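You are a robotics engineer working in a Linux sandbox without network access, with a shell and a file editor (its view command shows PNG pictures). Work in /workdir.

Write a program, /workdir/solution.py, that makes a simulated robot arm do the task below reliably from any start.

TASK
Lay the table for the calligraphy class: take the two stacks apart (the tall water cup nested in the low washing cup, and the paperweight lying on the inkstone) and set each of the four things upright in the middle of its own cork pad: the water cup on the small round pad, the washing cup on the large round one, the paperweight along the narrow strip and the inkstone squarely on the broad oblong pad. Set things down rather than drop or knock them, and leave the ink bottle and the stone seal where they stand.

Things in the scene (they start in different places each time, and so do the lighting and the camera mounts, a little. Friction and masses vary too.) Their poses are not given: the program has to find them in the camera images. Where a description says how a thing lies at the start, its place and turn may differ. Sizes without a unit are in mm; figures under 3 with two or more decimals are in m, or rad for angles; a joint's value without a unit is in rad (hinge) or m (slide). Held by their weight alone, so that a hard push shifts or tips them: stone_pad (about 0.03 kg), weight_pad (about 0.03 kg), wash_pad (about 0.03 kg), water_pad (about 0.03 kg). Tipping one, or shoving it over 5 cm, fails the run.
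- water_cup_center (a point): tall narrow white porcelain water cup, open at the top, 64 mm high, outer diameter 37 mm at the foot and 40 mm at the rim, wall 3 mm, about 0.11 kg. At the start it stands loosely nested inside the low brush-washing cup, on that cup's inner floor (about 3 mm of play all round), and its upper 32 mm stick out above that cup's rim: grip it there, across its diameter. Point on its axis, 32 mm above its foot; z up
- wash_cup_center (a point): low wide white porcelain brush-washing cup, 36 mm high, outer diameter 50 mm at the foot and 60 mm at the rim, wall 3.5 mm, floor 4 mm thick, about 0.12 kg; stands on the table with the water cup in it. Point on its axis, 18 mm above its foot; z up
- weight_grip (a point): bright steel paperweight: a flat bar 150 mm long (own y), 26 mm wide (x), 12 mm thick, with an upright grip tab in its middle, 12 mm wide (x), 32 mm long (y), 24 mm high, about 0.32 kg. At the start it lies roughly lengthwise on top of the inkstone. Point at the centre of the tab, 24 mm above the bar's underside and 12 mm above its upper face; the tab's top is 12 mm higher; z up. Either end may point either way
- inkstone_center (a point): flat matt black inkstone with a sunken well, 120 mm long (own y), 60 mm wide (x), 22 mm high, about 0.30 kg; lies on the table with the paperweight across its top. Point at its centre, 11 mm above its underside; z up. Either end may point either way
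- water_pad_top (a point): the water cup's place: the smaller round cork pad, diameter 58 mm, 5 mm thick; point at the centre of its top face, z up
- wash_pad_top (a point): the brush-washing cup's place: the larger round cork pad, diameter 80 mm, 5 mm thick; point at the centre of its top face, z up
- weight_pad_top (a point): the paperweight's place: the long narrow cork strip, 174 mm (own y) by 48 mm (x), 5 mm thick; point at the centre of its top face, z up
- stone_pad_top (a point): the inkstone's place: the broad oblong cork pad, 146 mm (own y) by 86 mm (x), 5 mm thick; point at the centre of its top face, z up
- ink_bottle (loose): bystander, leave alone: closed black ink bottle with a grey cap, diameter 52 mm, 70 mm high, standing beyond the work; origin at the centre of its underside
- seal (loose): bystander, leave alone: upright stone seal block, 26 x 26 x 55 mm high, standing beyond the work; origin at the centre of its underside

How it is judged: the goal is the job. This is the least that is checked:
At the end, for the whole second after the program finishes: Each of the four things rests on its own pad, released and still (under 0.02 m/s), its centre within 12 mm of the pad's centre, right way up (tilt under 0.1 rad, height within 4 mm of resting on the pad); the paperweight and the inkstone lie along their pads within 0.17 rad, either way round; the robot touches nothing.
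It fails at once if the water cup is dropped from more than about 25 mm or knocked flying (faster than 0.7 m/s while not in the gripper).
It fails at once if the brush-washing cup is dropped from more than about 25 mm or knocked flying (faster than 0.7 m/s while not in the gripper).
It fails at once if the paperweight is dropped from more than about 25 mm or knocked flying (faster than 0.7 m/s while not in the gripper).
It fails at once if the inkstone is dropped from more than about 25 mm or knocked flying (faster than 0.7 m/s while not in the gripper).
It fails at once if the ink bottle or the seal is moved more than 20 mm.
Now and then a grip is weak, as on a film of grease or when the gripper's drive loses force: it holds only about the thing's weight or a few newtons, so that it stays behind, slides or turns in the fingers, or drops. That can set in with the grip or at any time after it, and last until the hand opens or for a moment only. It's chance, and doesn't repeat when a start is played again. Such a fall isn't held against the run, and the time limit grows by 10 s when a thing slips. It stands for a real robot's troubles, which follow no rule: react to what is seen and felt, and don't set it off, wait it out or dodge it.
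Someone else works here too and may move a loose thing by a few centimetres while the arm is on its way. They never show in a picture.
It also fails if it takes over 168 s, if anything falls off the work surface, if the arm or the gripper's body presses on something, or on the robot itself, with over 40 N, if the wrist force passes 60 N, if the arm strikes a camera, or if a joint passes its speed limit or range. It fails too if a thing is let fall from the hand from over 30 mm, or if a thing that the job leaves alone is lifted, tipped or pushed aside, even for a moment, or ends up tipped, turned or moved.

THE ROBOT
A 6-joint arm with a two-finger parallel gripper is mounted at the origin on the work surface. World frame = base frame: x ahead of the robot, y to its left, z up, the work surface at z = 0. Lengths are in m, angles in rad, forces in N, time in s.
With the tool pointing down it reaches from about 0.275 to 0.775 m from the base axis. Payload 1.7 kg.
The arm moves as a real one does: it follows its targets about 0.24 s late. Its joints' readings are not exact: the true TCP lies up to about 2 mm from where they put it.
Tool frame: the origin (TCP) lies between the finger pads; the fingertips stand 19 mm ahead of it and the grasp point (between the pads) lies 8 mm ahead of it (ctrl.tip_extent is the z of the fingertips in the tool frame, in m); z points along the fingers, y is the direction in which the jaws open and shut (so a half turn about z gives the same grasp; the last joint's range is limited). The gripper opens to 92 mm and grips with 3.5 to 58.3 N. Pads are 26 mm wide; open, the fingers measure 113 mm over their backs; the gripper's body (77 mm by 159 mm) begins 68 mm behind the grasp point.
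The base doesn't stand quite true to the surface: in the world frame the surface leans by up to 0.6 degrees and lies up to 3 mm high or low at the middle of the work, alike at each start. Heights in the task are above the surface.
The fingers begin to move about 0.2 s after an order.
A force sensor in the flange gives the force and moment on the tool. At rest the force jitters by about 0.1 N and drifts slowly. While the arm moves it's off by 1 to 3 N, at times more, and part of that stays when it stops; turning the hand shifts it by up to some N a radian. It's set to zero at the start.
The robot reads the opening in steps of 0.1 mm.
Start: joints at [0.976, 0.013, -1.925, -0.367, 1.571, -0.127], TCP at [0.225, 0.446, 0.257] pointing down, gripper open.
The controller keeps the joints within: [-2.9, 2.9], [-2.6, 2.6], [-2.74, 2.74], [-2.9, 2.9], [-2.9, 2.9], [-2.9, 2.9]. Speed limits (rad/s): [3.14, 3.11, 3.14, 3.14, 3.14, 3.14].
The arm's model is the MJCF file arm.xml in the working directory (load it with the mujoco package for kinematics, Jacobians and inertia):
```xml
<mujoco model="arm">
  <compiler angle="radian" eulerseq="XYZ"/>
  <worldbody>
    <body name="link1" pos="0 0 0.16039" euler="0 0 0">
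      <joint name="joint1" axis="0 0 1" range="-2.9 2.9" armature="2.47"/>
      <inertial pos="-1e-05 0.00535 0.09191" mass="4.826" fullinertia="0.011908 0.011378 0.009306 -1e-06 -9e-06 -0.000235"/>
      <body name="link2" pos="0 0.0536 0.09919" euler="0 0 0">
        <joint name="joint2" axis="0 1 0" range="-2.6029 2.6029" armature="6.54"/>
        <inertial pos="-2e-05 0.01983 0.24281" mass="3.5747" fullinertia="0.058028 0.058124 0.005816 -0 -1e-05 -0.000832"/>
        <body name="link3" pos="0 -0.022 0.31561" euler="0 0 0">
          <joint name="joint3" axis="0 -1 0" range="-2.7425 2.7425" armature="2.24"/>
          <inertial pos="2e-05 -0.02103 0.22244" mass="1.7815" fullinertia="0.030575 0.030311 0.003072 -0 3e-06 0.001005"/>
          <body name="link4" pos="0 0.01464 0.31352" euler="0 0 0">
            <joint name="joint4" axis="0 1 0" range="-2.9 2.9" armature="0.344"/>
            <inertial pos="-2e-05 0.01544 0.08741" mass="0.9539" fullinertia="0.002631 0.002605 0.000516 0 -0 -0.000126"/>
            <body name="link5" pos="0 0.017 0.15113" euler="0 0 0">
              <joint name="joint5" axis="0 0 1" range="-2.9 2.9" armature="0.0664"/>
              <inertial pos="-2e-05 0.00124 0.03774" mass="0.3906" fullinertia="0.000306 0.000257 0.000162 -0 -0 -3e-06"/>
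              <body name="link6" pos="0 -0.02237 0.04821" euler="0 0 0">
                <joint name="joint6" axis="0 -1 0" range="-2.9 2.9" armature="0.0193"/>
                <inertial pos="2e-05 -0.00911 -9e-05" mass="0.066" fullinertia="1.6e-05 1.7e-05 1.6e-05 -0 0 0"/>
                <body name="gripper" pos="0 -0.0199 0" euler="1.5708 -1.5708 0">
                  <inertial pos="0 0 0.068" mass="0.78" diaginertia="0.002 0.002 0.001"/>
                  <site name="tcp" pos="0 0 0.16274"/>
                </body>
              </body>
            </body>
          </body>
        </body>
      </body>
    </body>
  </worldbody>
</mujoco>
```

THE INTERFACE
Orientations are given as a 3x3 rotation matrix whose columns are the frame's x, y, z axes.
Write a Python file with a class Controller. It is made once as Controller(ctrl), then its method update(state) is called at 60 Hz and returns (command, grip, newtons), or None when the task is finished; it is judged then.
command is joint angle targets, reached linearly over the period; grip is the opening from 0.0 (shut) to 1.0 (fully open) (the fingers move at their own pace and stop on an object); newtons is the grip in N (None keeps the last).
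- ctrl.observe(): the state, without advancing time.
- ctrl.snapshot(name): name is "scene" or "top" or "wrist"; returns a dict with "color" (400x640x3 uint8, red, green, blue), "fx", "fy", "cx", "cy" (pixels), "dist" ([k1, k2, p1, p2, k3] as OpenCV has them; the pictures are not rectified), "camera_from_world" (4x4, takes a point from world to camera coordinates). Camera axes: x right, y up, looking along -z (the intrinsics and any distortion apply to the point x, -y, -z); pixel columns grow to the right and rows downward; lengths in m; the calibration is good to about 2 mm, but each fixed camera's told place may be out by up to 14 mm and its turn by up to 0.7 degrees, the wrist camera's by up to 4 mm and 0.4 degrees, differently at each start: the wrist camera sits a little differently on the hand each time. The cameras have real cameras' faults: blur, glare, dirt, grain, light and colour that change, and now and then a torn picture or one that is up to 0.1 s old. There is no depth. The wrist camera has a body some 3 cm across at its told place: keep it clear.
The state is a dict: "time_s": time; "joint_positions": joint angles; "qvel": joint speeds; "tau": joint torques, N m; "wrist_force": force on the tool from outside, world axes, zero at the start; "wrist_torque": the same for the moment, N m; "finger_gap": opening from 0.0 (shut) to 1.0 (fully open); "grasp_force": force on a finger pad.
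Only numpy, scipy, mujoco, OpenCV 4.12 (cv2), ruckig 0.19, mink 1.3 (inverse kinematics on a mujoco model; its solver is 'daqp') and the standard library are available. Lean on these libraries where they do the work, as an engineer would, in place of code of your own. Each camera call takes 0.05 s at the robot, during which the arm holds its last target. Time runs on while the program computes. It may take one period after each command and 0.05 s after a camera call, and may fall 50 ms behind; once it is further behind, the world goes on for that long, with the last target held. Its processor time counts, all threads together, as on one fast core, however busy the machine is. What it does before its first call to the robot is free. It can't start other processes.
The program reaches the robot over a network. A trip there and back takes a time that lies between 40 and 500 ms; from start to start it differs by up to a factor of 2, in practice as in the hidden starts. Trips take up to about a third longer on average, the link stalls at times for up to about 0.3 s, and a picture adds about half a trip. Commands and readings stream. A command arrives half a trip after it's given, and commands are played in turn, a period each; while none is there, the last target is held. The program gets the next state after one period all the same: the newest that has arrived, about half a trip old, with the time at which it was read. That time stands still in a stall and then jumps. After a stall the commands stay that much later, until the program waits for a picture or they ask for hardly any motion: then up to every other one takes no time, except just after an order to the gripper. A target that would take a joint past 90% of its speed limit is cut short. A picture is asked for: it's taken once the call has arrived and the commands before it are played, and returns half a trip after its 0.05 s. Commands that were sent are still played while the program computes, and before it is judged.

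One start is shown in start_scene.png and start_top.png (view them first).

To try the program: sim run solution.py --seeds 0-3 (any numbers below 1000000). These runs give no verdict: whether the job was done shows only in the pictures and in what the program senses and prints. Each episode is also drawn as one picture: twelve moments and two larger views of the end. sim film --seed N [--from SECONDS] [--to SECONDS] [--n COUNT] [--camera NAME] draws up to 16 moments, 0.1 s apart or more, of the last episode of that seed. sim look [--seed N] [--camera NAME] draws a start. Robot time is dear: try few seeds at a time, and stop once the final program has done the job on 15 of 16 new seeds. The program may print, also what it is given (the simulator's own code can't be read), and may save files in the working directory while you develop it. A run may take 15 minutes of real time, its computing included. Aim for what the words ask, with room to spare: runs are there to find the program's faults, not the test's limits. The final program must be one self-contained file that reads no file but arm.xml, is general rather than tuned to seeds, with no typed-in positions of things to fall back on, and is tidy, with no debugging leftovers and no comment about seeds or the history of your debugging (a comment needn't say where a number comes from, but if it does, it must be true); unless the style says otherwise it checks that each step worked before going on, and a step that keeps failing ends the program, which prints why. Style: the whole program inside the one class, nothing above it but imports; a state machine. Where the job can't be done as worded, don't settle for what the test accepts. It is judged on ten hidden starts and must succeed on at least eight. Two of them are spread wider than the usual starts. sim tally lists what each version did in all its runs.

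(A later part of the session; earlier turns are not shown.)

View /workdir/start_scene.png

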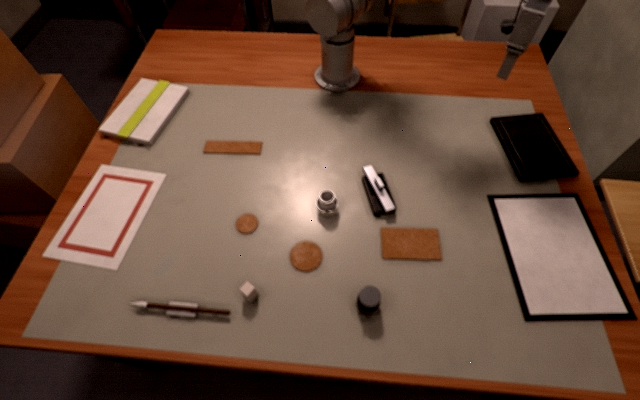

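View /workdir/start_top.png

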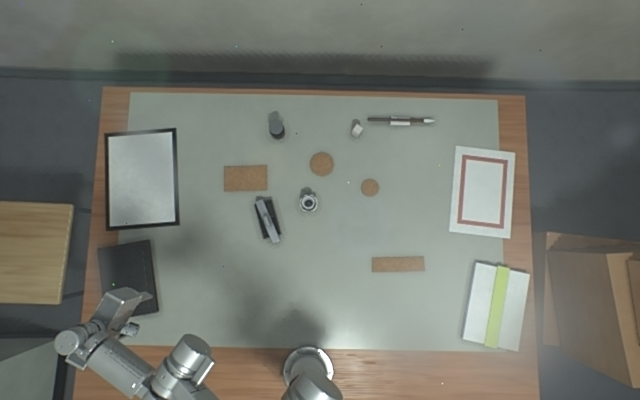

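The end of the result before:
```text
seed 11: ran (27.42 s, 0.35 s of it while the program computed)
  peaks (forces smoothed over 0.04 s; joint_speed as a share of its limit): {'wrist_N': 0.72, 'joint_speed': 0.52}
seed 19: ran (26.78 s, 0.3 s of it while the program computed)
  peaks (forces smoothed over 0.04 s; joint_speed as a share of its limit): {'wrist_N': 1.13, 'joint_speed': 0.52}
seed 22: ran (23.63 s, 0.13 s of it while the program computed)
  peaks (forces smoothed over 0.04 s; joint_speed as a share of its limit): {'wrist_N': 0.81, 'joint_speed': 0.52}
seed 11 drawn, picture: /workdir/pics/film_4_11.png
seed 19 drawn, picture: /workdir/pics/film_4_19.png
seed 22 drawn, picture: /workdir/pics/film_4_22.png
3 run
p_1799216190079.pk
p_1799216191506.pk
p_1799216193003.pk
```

```bash
cd /workdir; python -c "
import cv2,numpy as np,pickle,glob
for k,f in enumerate(sorted(glob.glob('d/p_*'))):
  P,L=pickle.load(open(f,'rb'))
  im=[p['color'][...,::-1] for p in P[3:]]
  im=(im+[im[0]*0]*12)[:12]
  cv2.imwrite(f'm{k}.png',np.vstack([np.hstack(im[i:i+3]) for i in (0,3,6,9)]))
  print([p['tag'] for p in P])
  for p in P[2:-2]:
    M=np.linalg.inv(p['T'])@np.linalg.inv(p['camera_from_world']);print(np.round(M[:3,3]*1000,2),np.round(M[:3,2],4),np.round((p['T'][:3,3]-p['pose'][:3])*1000,2),np.round(p['st']['wrist_force'],2))
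"
```

View /workdir/m0.png

View /workdir/m1.png

View /workdir/m2.png

```text
['top', 'scene', 'start', 'pad0', 'pad1', 'obj2', 'obj2', 'obj2', 'pad3', 'obj4', 'obj4', 'obj4', 'topend', 'sceneend']
[  71.4     7.2  -143.47] [ 2.526e-01  3.000e-04 -9.676e-01] [0.05 0.07 0.14] [-0.09 -0.26 -0.2 ]
[  71.4     7.13 -143.65] [ 2.524e-01  3.000e-04 -9.676e-01] [-0.12  0.06  0.08] [-0.82  0.79  0.37]
[  71.56    7.09 -143.58] [ 2.524e-01  3.000e-04 -9.676e-01] [ 0.02  0.03 -0.01] [-0.14  1.77  0.18]
[  71.41    7.12 -143.64] [ 2.523e-01  3.000e-04 -9.676e-01] [-0.06  0.16  0.04] [-0.09  2.44 -0.01]
[  71.6     7.24 -143.64] [ 2.524e-01  2.000e-04 -9.676e-01] [-0.06 -0.2   0.01] [2.21 3.22 0.24]
[  71.5     7.2  -143.62] [ 2.524e-01  3.000e-04 -9.676e-01] [0.11 0.05 0.11] [-0.38 -0.13 -0.02]
[  71.43    7.16 -143.62] [ 2.524e-01  3.000e-04 -9.676e-01] [ 0.    0.09 -0.  ] [-0.21  2.43 -0.03]
[  71.5     7.18 -143.58] [ 2.524e-01  3.000e-04 -9.676e-01] [ 0.08  0.01 -0.07] [0.63 3.08 0.03]
[  71.5     7.24 -143.67] [ 2.523e-01  3.000e-04 -9.676e-01] [-0.07 -0.06  0.09] [2.74 2.58 0.13]
[  71.6     7.18 -143.62] [ 2.524e-01  3.000e-04 -9.676e-01] [0.14 0.11 0.08] [-0.    0.86 -0.14]
['top', 'scene', 'start', 'obj0', 'obj0', 'obj0', 'pad1', 'pad2', 'pad2', 'pad2', 'obj3', 'obj3', 'obj3', 'topend', 'sceneend']
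[  71.41    7.2  -143.52] [ 2.525e-01  3.000e-04 -9.676e-01] [0.04 0.05 0.09] [ 0.13  0.15 -0.07]
[  71.46    7.14 -143.71] [ 2.522e-01  3.000e-04 -9.677e-01] [-0.01  0.16  0.17] [-0.59  0.13  1.07]
[  71.64    7.31 -143.6 ] [ 0.2524 -0.     -0.9676] [-0.02 -0.21 -0.06] [-1.22  2.62  0.34]
[  71.47    7.2  -143.63] [ 2.524e-01  3.000e-04 -9.676e-01] [0.01 0.07 0.07] [1.92 0.21 0.15]
[  71.42    7.16 -143.63] [ 2.523e-01  3.000e-04 -9.676e-01] [-0.05  0.05  0.  ] [-1.79  1.21  0.56]
[  71.46    7.14 -143.61] [ 2.524e-01  3.000e-04 -9.676e-01] [ 0.04  0.11 -0.02] [-1.25  1.67  0.59]
[  71.52    7.24 -143.67] [ 2.523e-01  4.000e-04 -9.676e-01] [-0.   -0.11  0.11] [-0.23  3.82  1.22]
[  71.48    7.21 -143.63] [ 2.524e-01  3.000e-04 -9.676e-01] [-0.    0.06  0.01] [ 1.38  0.2  -0.02]
[  71.39    7.14 -143.66] [ 2.523e-01  2.000e-04 -9.676e-01] [-0.1   0.08  0.02] [-2.24  2.08 -0.1 ]
[  71.49    7.23 -143.62] [ 2.524e-01  2.000e-04 -9.676e-01] [-0.05 -0.07 -0.01] [-0.15  3.98  0.41]
[  71.49    7.2  -143.63] [ 2.524e-01  3.000e-04 -9.676e-01] [0.13 0.04 0.12] [ 0.22 -0.28  0.88]
['top', 'scene', 'start', 'obj0', 'obj0', 'obj0', 'pad1', 'obj2', 'obj2', 'obj2', 'pad3', 'pad4', 'pad5', 'topend', 'sceneend']
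[  71.44    7.2  -143.62] [ 2.524e-01  3.000e-04 -9.676e-01] [0.09 0.13 0.24] [-0.16  0.15  0.1 ]
[  71.4     7.12 -143.66] [ 2.523e-01  3.000e-04 -9.676e-01] [-0.11  0.05  0.08] [ 0.53 -0.17  0.14]
[  71.51    7.22 -143.64] [ 2.524e-01  3.000e-04 -9.676e-01] [ 0.04 -0.05  0.03] [ 1.14 -1.42 -0.24]
[  71.52    7.19 -143.62] [ 2.524e-01  3.000e-04 -9.676e-01] [0.06 0.11 0.12] [-1.3   0.74 -0.9 ]
[  71.43    7.17 -143.62] [ 2.523e-01  3.000e-04 -9.676e-01] [-0.02  0.02 -0.01] [ 0.4   0.49 -0.82]
[  71.45    7.03 -143.61] [ 2.524e-01  2.000e-04 -9.676e-01] [-0.02  0.26 -0.04] [ 1.17 -0.41 -0.17]
[  71.59    7.29 -143.71] [ 2.523e-01  3.000e-04 -9.676e-01] [-0.03 -0.06  0.07] [ 0.1  -2.23 -0.02]
[  71.5     7.19 -143.62] [ 2.524e-01  3.000e-04 -9.676e-01] [0.1  0.05 0.12] [-0.14  0.66 -0.32]
[  71.49    7.17 -143.58] [ 2.524e-01  3.000e-04 -9.676e-01] [ 0.11  0.01 -0.02] [ 1.39 -0.7  -0.18]
[  71.42    7.12 -143.64] [ 2.523e-01  3.000e-04 -9.676e-01] [0.03 0.11 0.02] [ 1.08 -0.71 -0.43]
[  71.38    7.19 -143.64] [ 2.524e-01  3.000e-04 -9.676e-01] [-0.09  0.05  0.03] [ 0.85 -1.06 -0.16]
```

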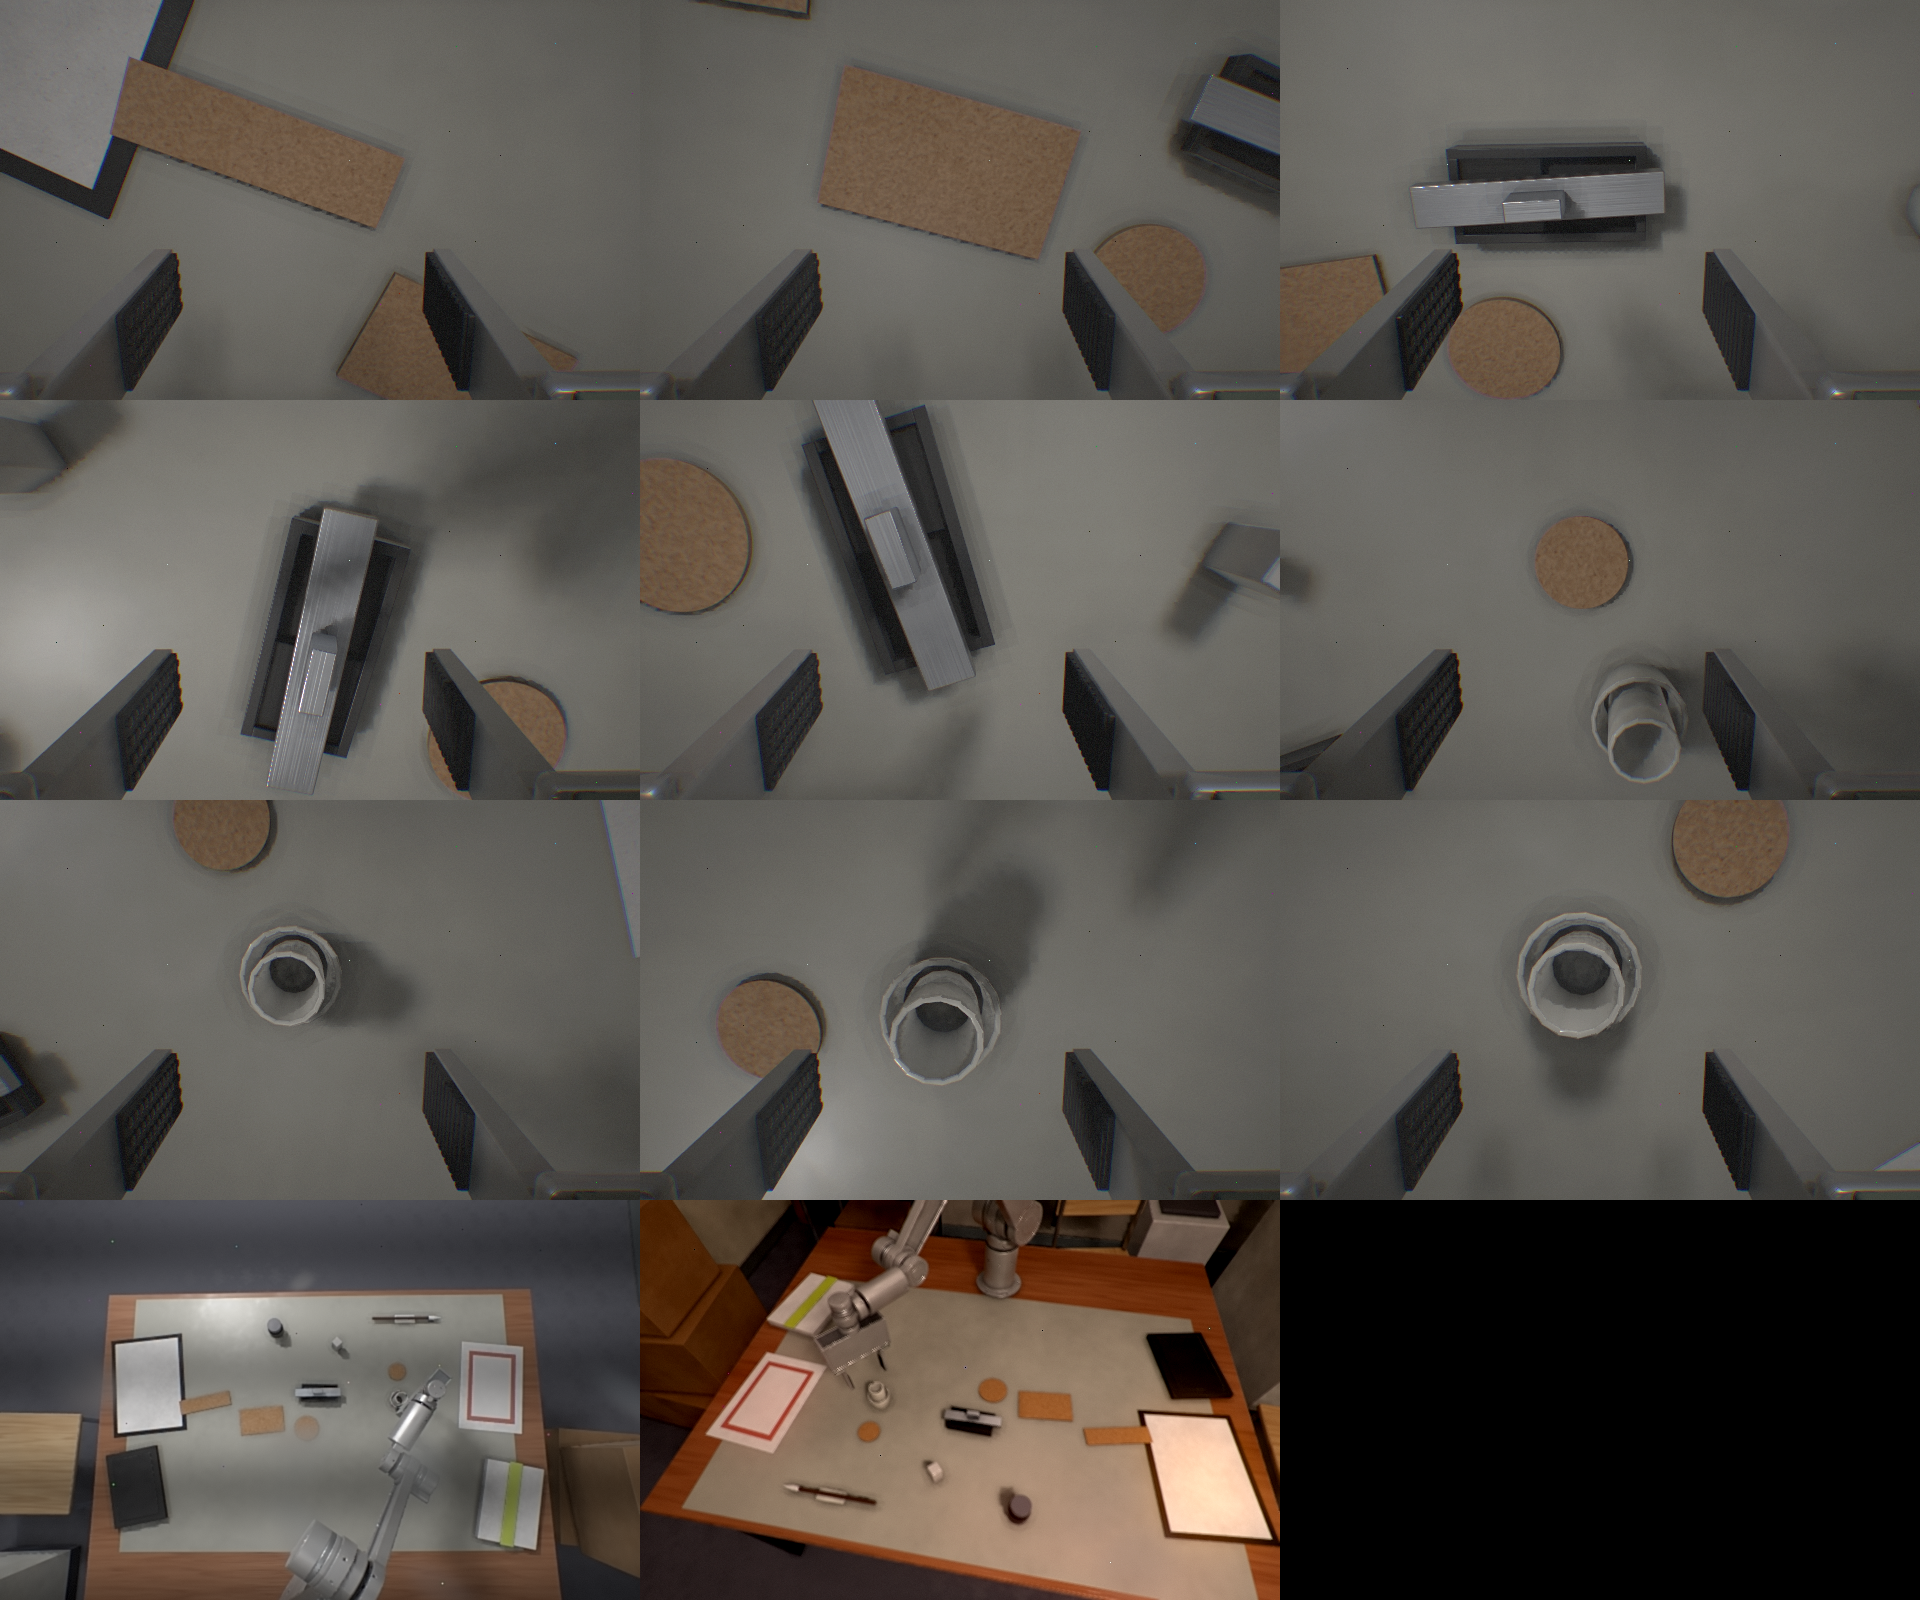

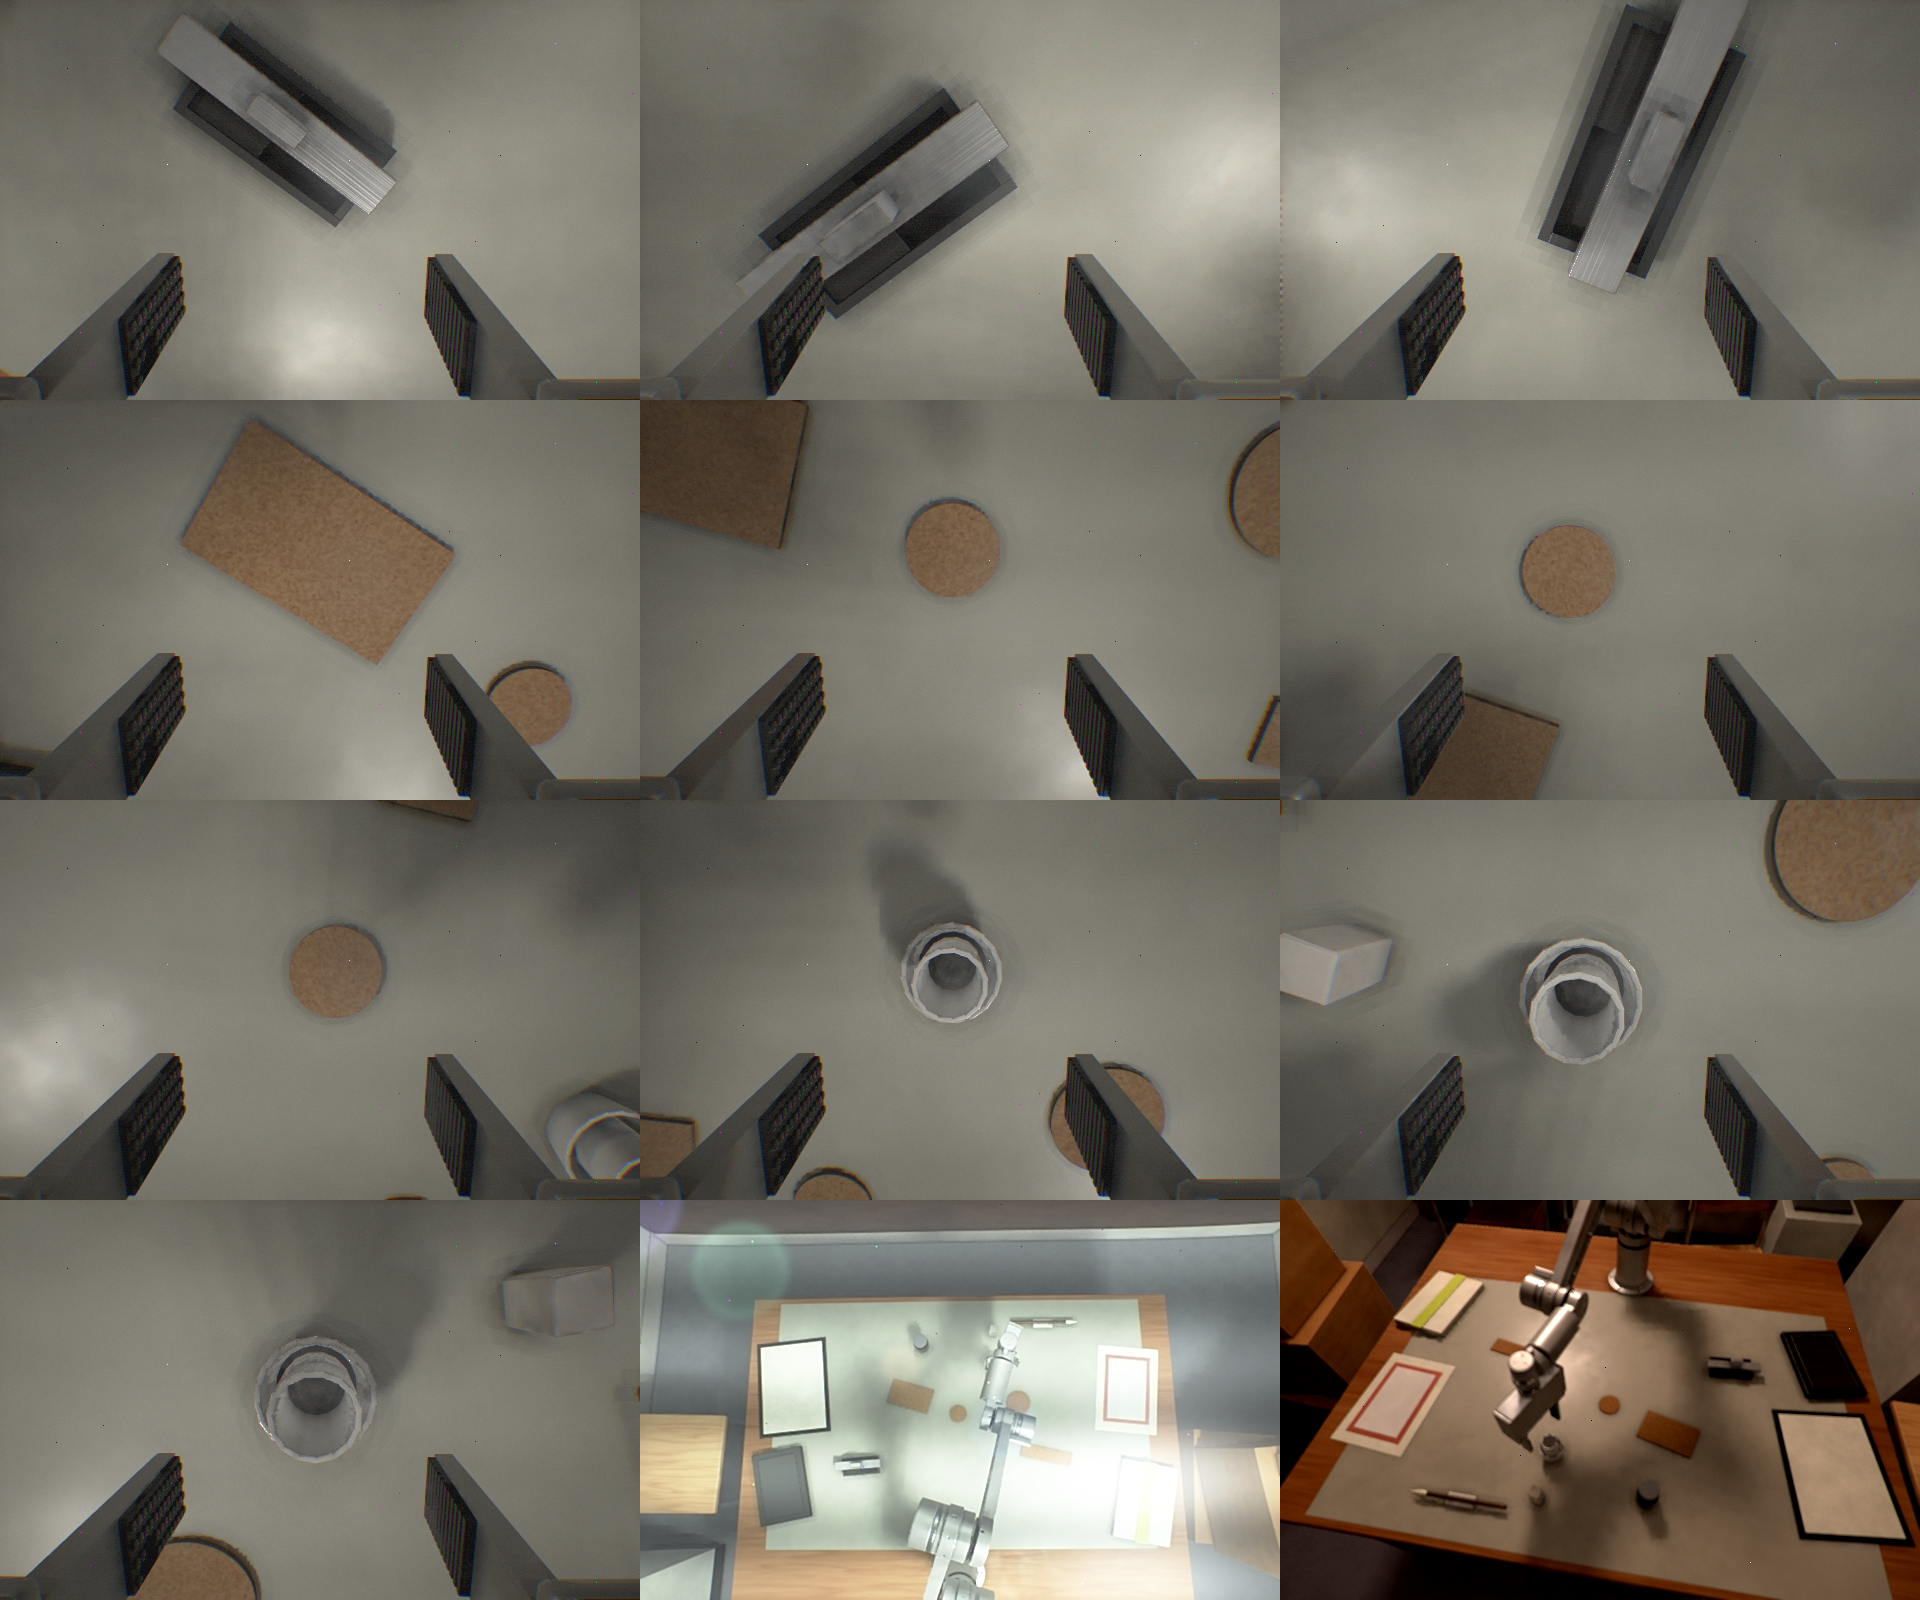

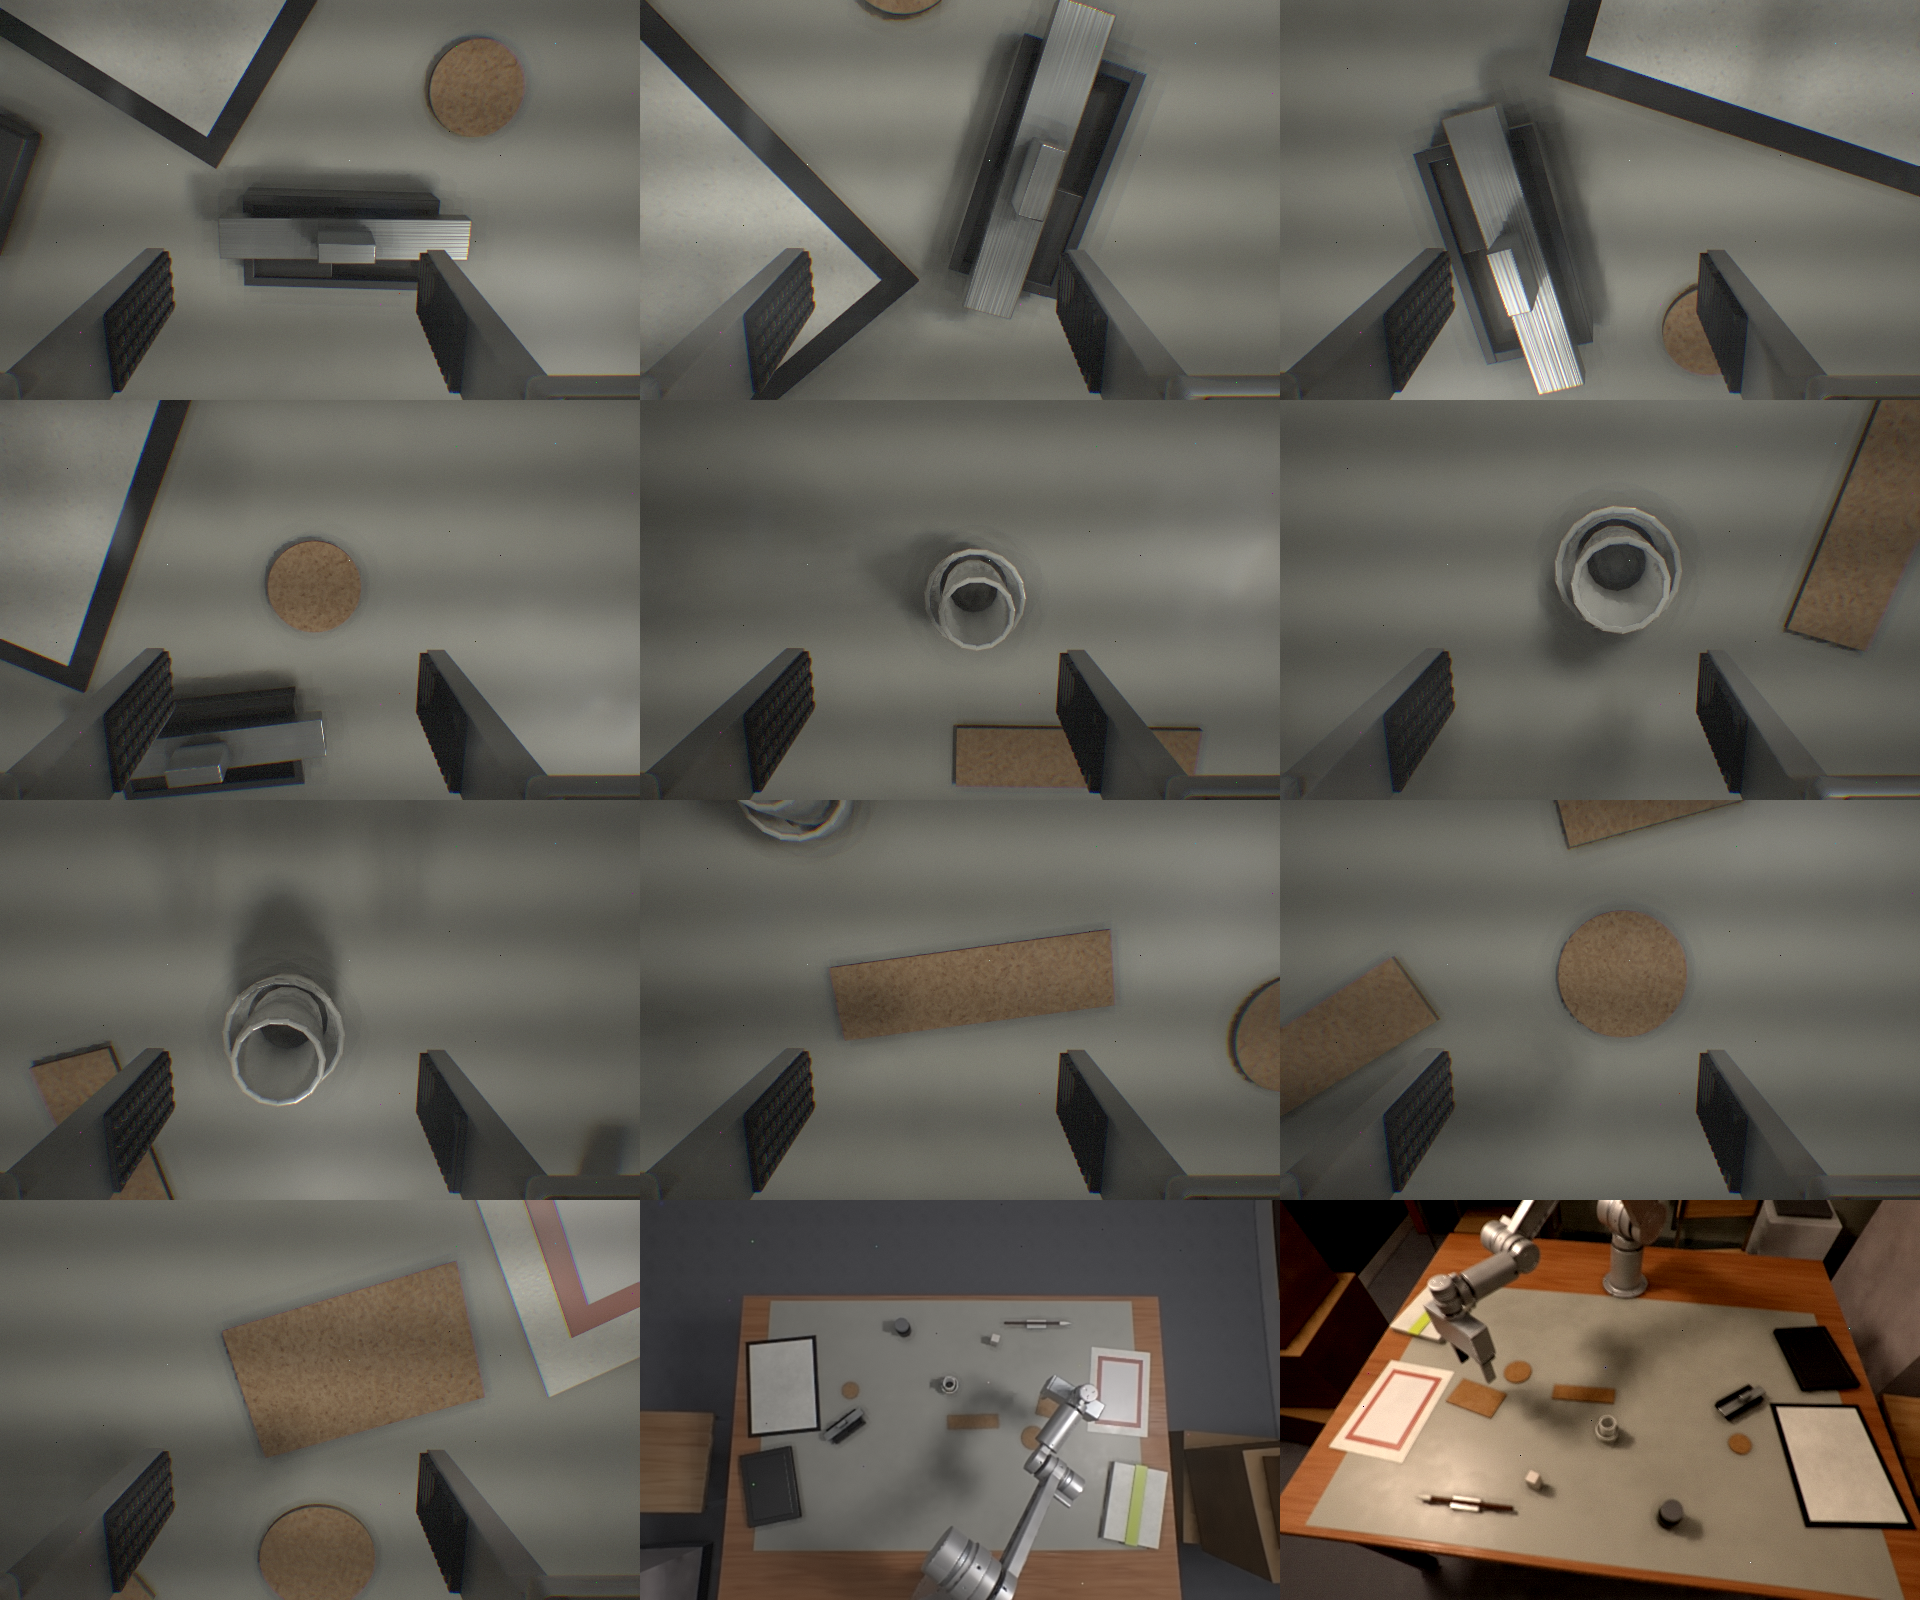

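```bash
cd /workdir; cat > an.py <<'E'
import cv2,numpy as np,pickle,glob,mujoco
m=mujoco.MjModel.from_xml_path('arm.xml');d=mujoco.MjData(m)
def fk(q):
    d.qpos[:]=q;mujoco.mj_kinematics(m,d);return d.site_xpos[0].copy()
for f in sorted(glob.glob('d/p_*')):
    P,L=pickle.load(open(f,'rb'))
    pose=np.array([l[2] for l in L]);mv=np.r_[True,np.abs(np.diff(pose,axis=0)).max(1)>1e-9]
    ends=np.where(mv[:-1]&~mv[1:])[0]
    for e in ends[1:4]:
        print([round(np.linalg.norm(fk(L[e+k][0]['joint_positions'])-pose[e,:3])*1000,1) for k in range(0,43,3)])
    print([round(p['st']['time_s'],2) for p in P[:3]])
    print(np.round([l[0]['wrist_force'][2] for l in L[::15]],1))
E
python an.py
python -c "
import cv2,pickle,glob,numpy as np
P,L=pickle.load(open(sorted(glob.glob('/workdir/d/p_*'))[1],'rb'))
a=cv2.resize(P[-3]['color'][90:290,210:410,::-1],None,fx=4,fy=4,interpolation=cv2.INTER_CUBIC)
b=cv2.resize(P[3]['color'][10:250,160:400,::-1],(800,800),interpolation=cv2.INTER_CUBIC)
cv2.imwrite('/workdir/m.png',np.hstack([a,b]))"
```

View /workdir/m.png

```text
[np.float64(22.8), np.float64(16.1), np.float64(11.0), np.float64(7.4), np.float64(5.1), np.float64(3.6), np.float64(2.8), np.float64(1.9), np.float64(1.4), np.float64(1.1), np.float64(0.8), np.float64(0.6), np.float64(0.5), np.float64(0.4), np.float64(0.3)]
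[np.float64(61.8), np.float64(16.3), np.float64(12.7), np.float64(9.4), np.float64(7.4), np.float64(5.6), np.float64(4.0), np.float64(2.9), np.float64(2.2), np.float64(1.5), np.float64(1.1), np.float64(0.8), np.float64(0.6), np.float64(0.5), np.float64(0.4)]
[np.float64(12.2), np.float64(9.8), np.float64(7.8), np.float64(6.3), np.float64(5.2), np.float64(4.6), np.float64(4.1), np.float64(3.9), np.float64(3.3), np.float64(2.7), np.float64(2.1), np.float64(1.6), np.float64(1.1), np.float64(0.9), np.float64(0.6)]
[0.11, 0.23, 0.37]
[ 0.   0.   0.1  0.2 -0.5 -0.4  0.3 -0.   0.3  0.5  0.4 -0.7  0.7 -1.1
  0.6  0.7  0.2  0.1  0.2 -0.2  1.3  0.1 -0.1  0.5  0.2  0.2 -0.1  0.9
  1.7  1.1  0.7  0.8  0.5  0.5  0.3  0.1  1.3 -0.4 -0.4 -0.7 -0.4 -0.7
  0.4  0.2  0.1  0.3 -0.  -1.2  1.3 -0.2  0.6 -0.2 -0.3  0.2 -0.1 -0.1
  0.5 -0.5  0.1 -0.5 -0.3 -0.2  0.2  0.2 -0.1  1.3 -0.   0.6  0.2  0.1
  0.2 -0.   0.3 -0.4  0.5  0.7 -0.3  0.  -0.5 -0.   0.2]
[np.float64(8.0), np.float64(7.2), np.float64(6.4), np.float64(5.5), np.float64(4.8), np.float64(4.2), np.float64(3.9), np.float64(3.8), np.float64(3.2), np.float64(2.6), np.float64(1.9), np.float64(1.3), np.float64(1.0), np.float64(0.7), np.float64(0.5)]
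[np.float64(4.3), np.float64(3.8), np.float64(3.4), np.float64(3.2), np.float64(2.9), np.float64(2.5), np.float64(2.1), np.float64(1.5), np.float64(1.2), np.float64(0.9), np.float64(0.6), np.float64(0.4), np.float64(0.3), np.float64(0.2), np.float64(0.2)]
[np.float64(13.7), np.float64(9.4), np.float64(6.2), np.float64(4.0), np.float64(2.4), np.float64(1.8), np.float64(1.2), np.float64(1.0), np.float64(0.7), np.float64(0.5), np.float64(0.4), np.float64(0.3), np.float64(0.2), np.float64(0.2), np.float64(0.1)]
[0.1, 0.22, 0.34]
[ 0.   0.   1.  -0.1  0.3  0.2  0.5  0.9  0.6  0.7  0.6  0.9  0.2  0.3
 -0.4  0.3  0.1  0.4  0.4 -1.  -0.   0.8 -0.1 -0.5  0.6  0.3  0.4  0.5
  0.   0.4 -0.5  0.9  0.3 -0.1  0.1  0.2  0.5  0.8  0.8  0.1  0.2 -0.7
 -0.1  0.3  0.6  0.4  0.4  0.5 -0.1  0.3  0.1  1.   0.   0.6  1.1  0.3
  0.1  0.9  0.2  0.9 -0.1  1.2 -0.3  0.  -0.3  0.   0.1  0.   0.7  0.7
 -0.2 -0.2 -0.1 -0.6 -0.2 -0.4 -0.2  0.3  1.6  1.7  0.4  0.9  0.4  0.2
  0.3  0.4 -0.3  0.   0.  -0.4  0.4  0.7  0.6 -0.3  0.2  0.4]
[np.float64(7.5), np.float64(6.5), np.float64(5.4), np.float64(4.8), np.float64(4.4), np.float64(4.0), np.float64(3.6), np.float64(2.9), np.float64(2.2), np.float64(1.6), np.float64(1.1), np.float64(0.8), np.float64(0.6), np.float64(0.4), np.float64(0.3)]
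[np.float64(5.9), np.float64(5.3), np.float64(4.9), np.float64(4.6), np.float64(4.3), np.float64(4.0), np.float64(3.5), np.float64(2.9), np.float64(2.2), np.float64(1.6), np.float64(1.1), np.float64(0.8), np.float64(0.6), np.float64(0.4), np.float64(0.3)]
[np.float64(8.0), np.float64(5.2), np.float64(3.4), np.float64(2.2), np.float64(1.4), np.float64(0.9), np.float64(0.7), np.float64(0.5), np.float64(0.4), np.float64(0.3), np.float64(0.2), np.float64(0.2), np.float64(0.1), np.float64(0.1), np.float64(0.1)]
[0.26, 0.42, 0.57]
[ 0.  -0.1 -0.7 -0.3 -0.6  0.1 -0.5 -0.9 -0.2 -0.4  0.3 -0.4 -1.1 -0.9
  0.3 -0.2 -0.4 -0.1 -0.1 -0.2 -1.2 -0.3 -1.  -0.2 -1.2 -0.1 -0.6 -0.9
 -0.7 -0.8 -0.7 -1.1 -0.8 -1.8 -0.3 -0.8 -1.1 -0.8 -0.8  0.2  0.3 -0.8
 -1.7 -0.5 -0.9 -0.5 -0.5 -0.2 -0.5 -0.5 -0.   1.2 -0.7  0.1  0.2  0.2
 -0.   0.  -0.6 -0.2 -0.8 -0.5 -1.1 -2.3 -0.4 -1.  -0.6 -0.7 -0.6 -1.6
 -0.6 -0.7 -2.1 -0.5 -1.3 -0.4 -0.5 -0.8 -0.2  0.2 -0.8 -0.7 -0.4  0.1
 -0.6 -0.7 -0.3 -1.1 -0.8 -0.8]
```

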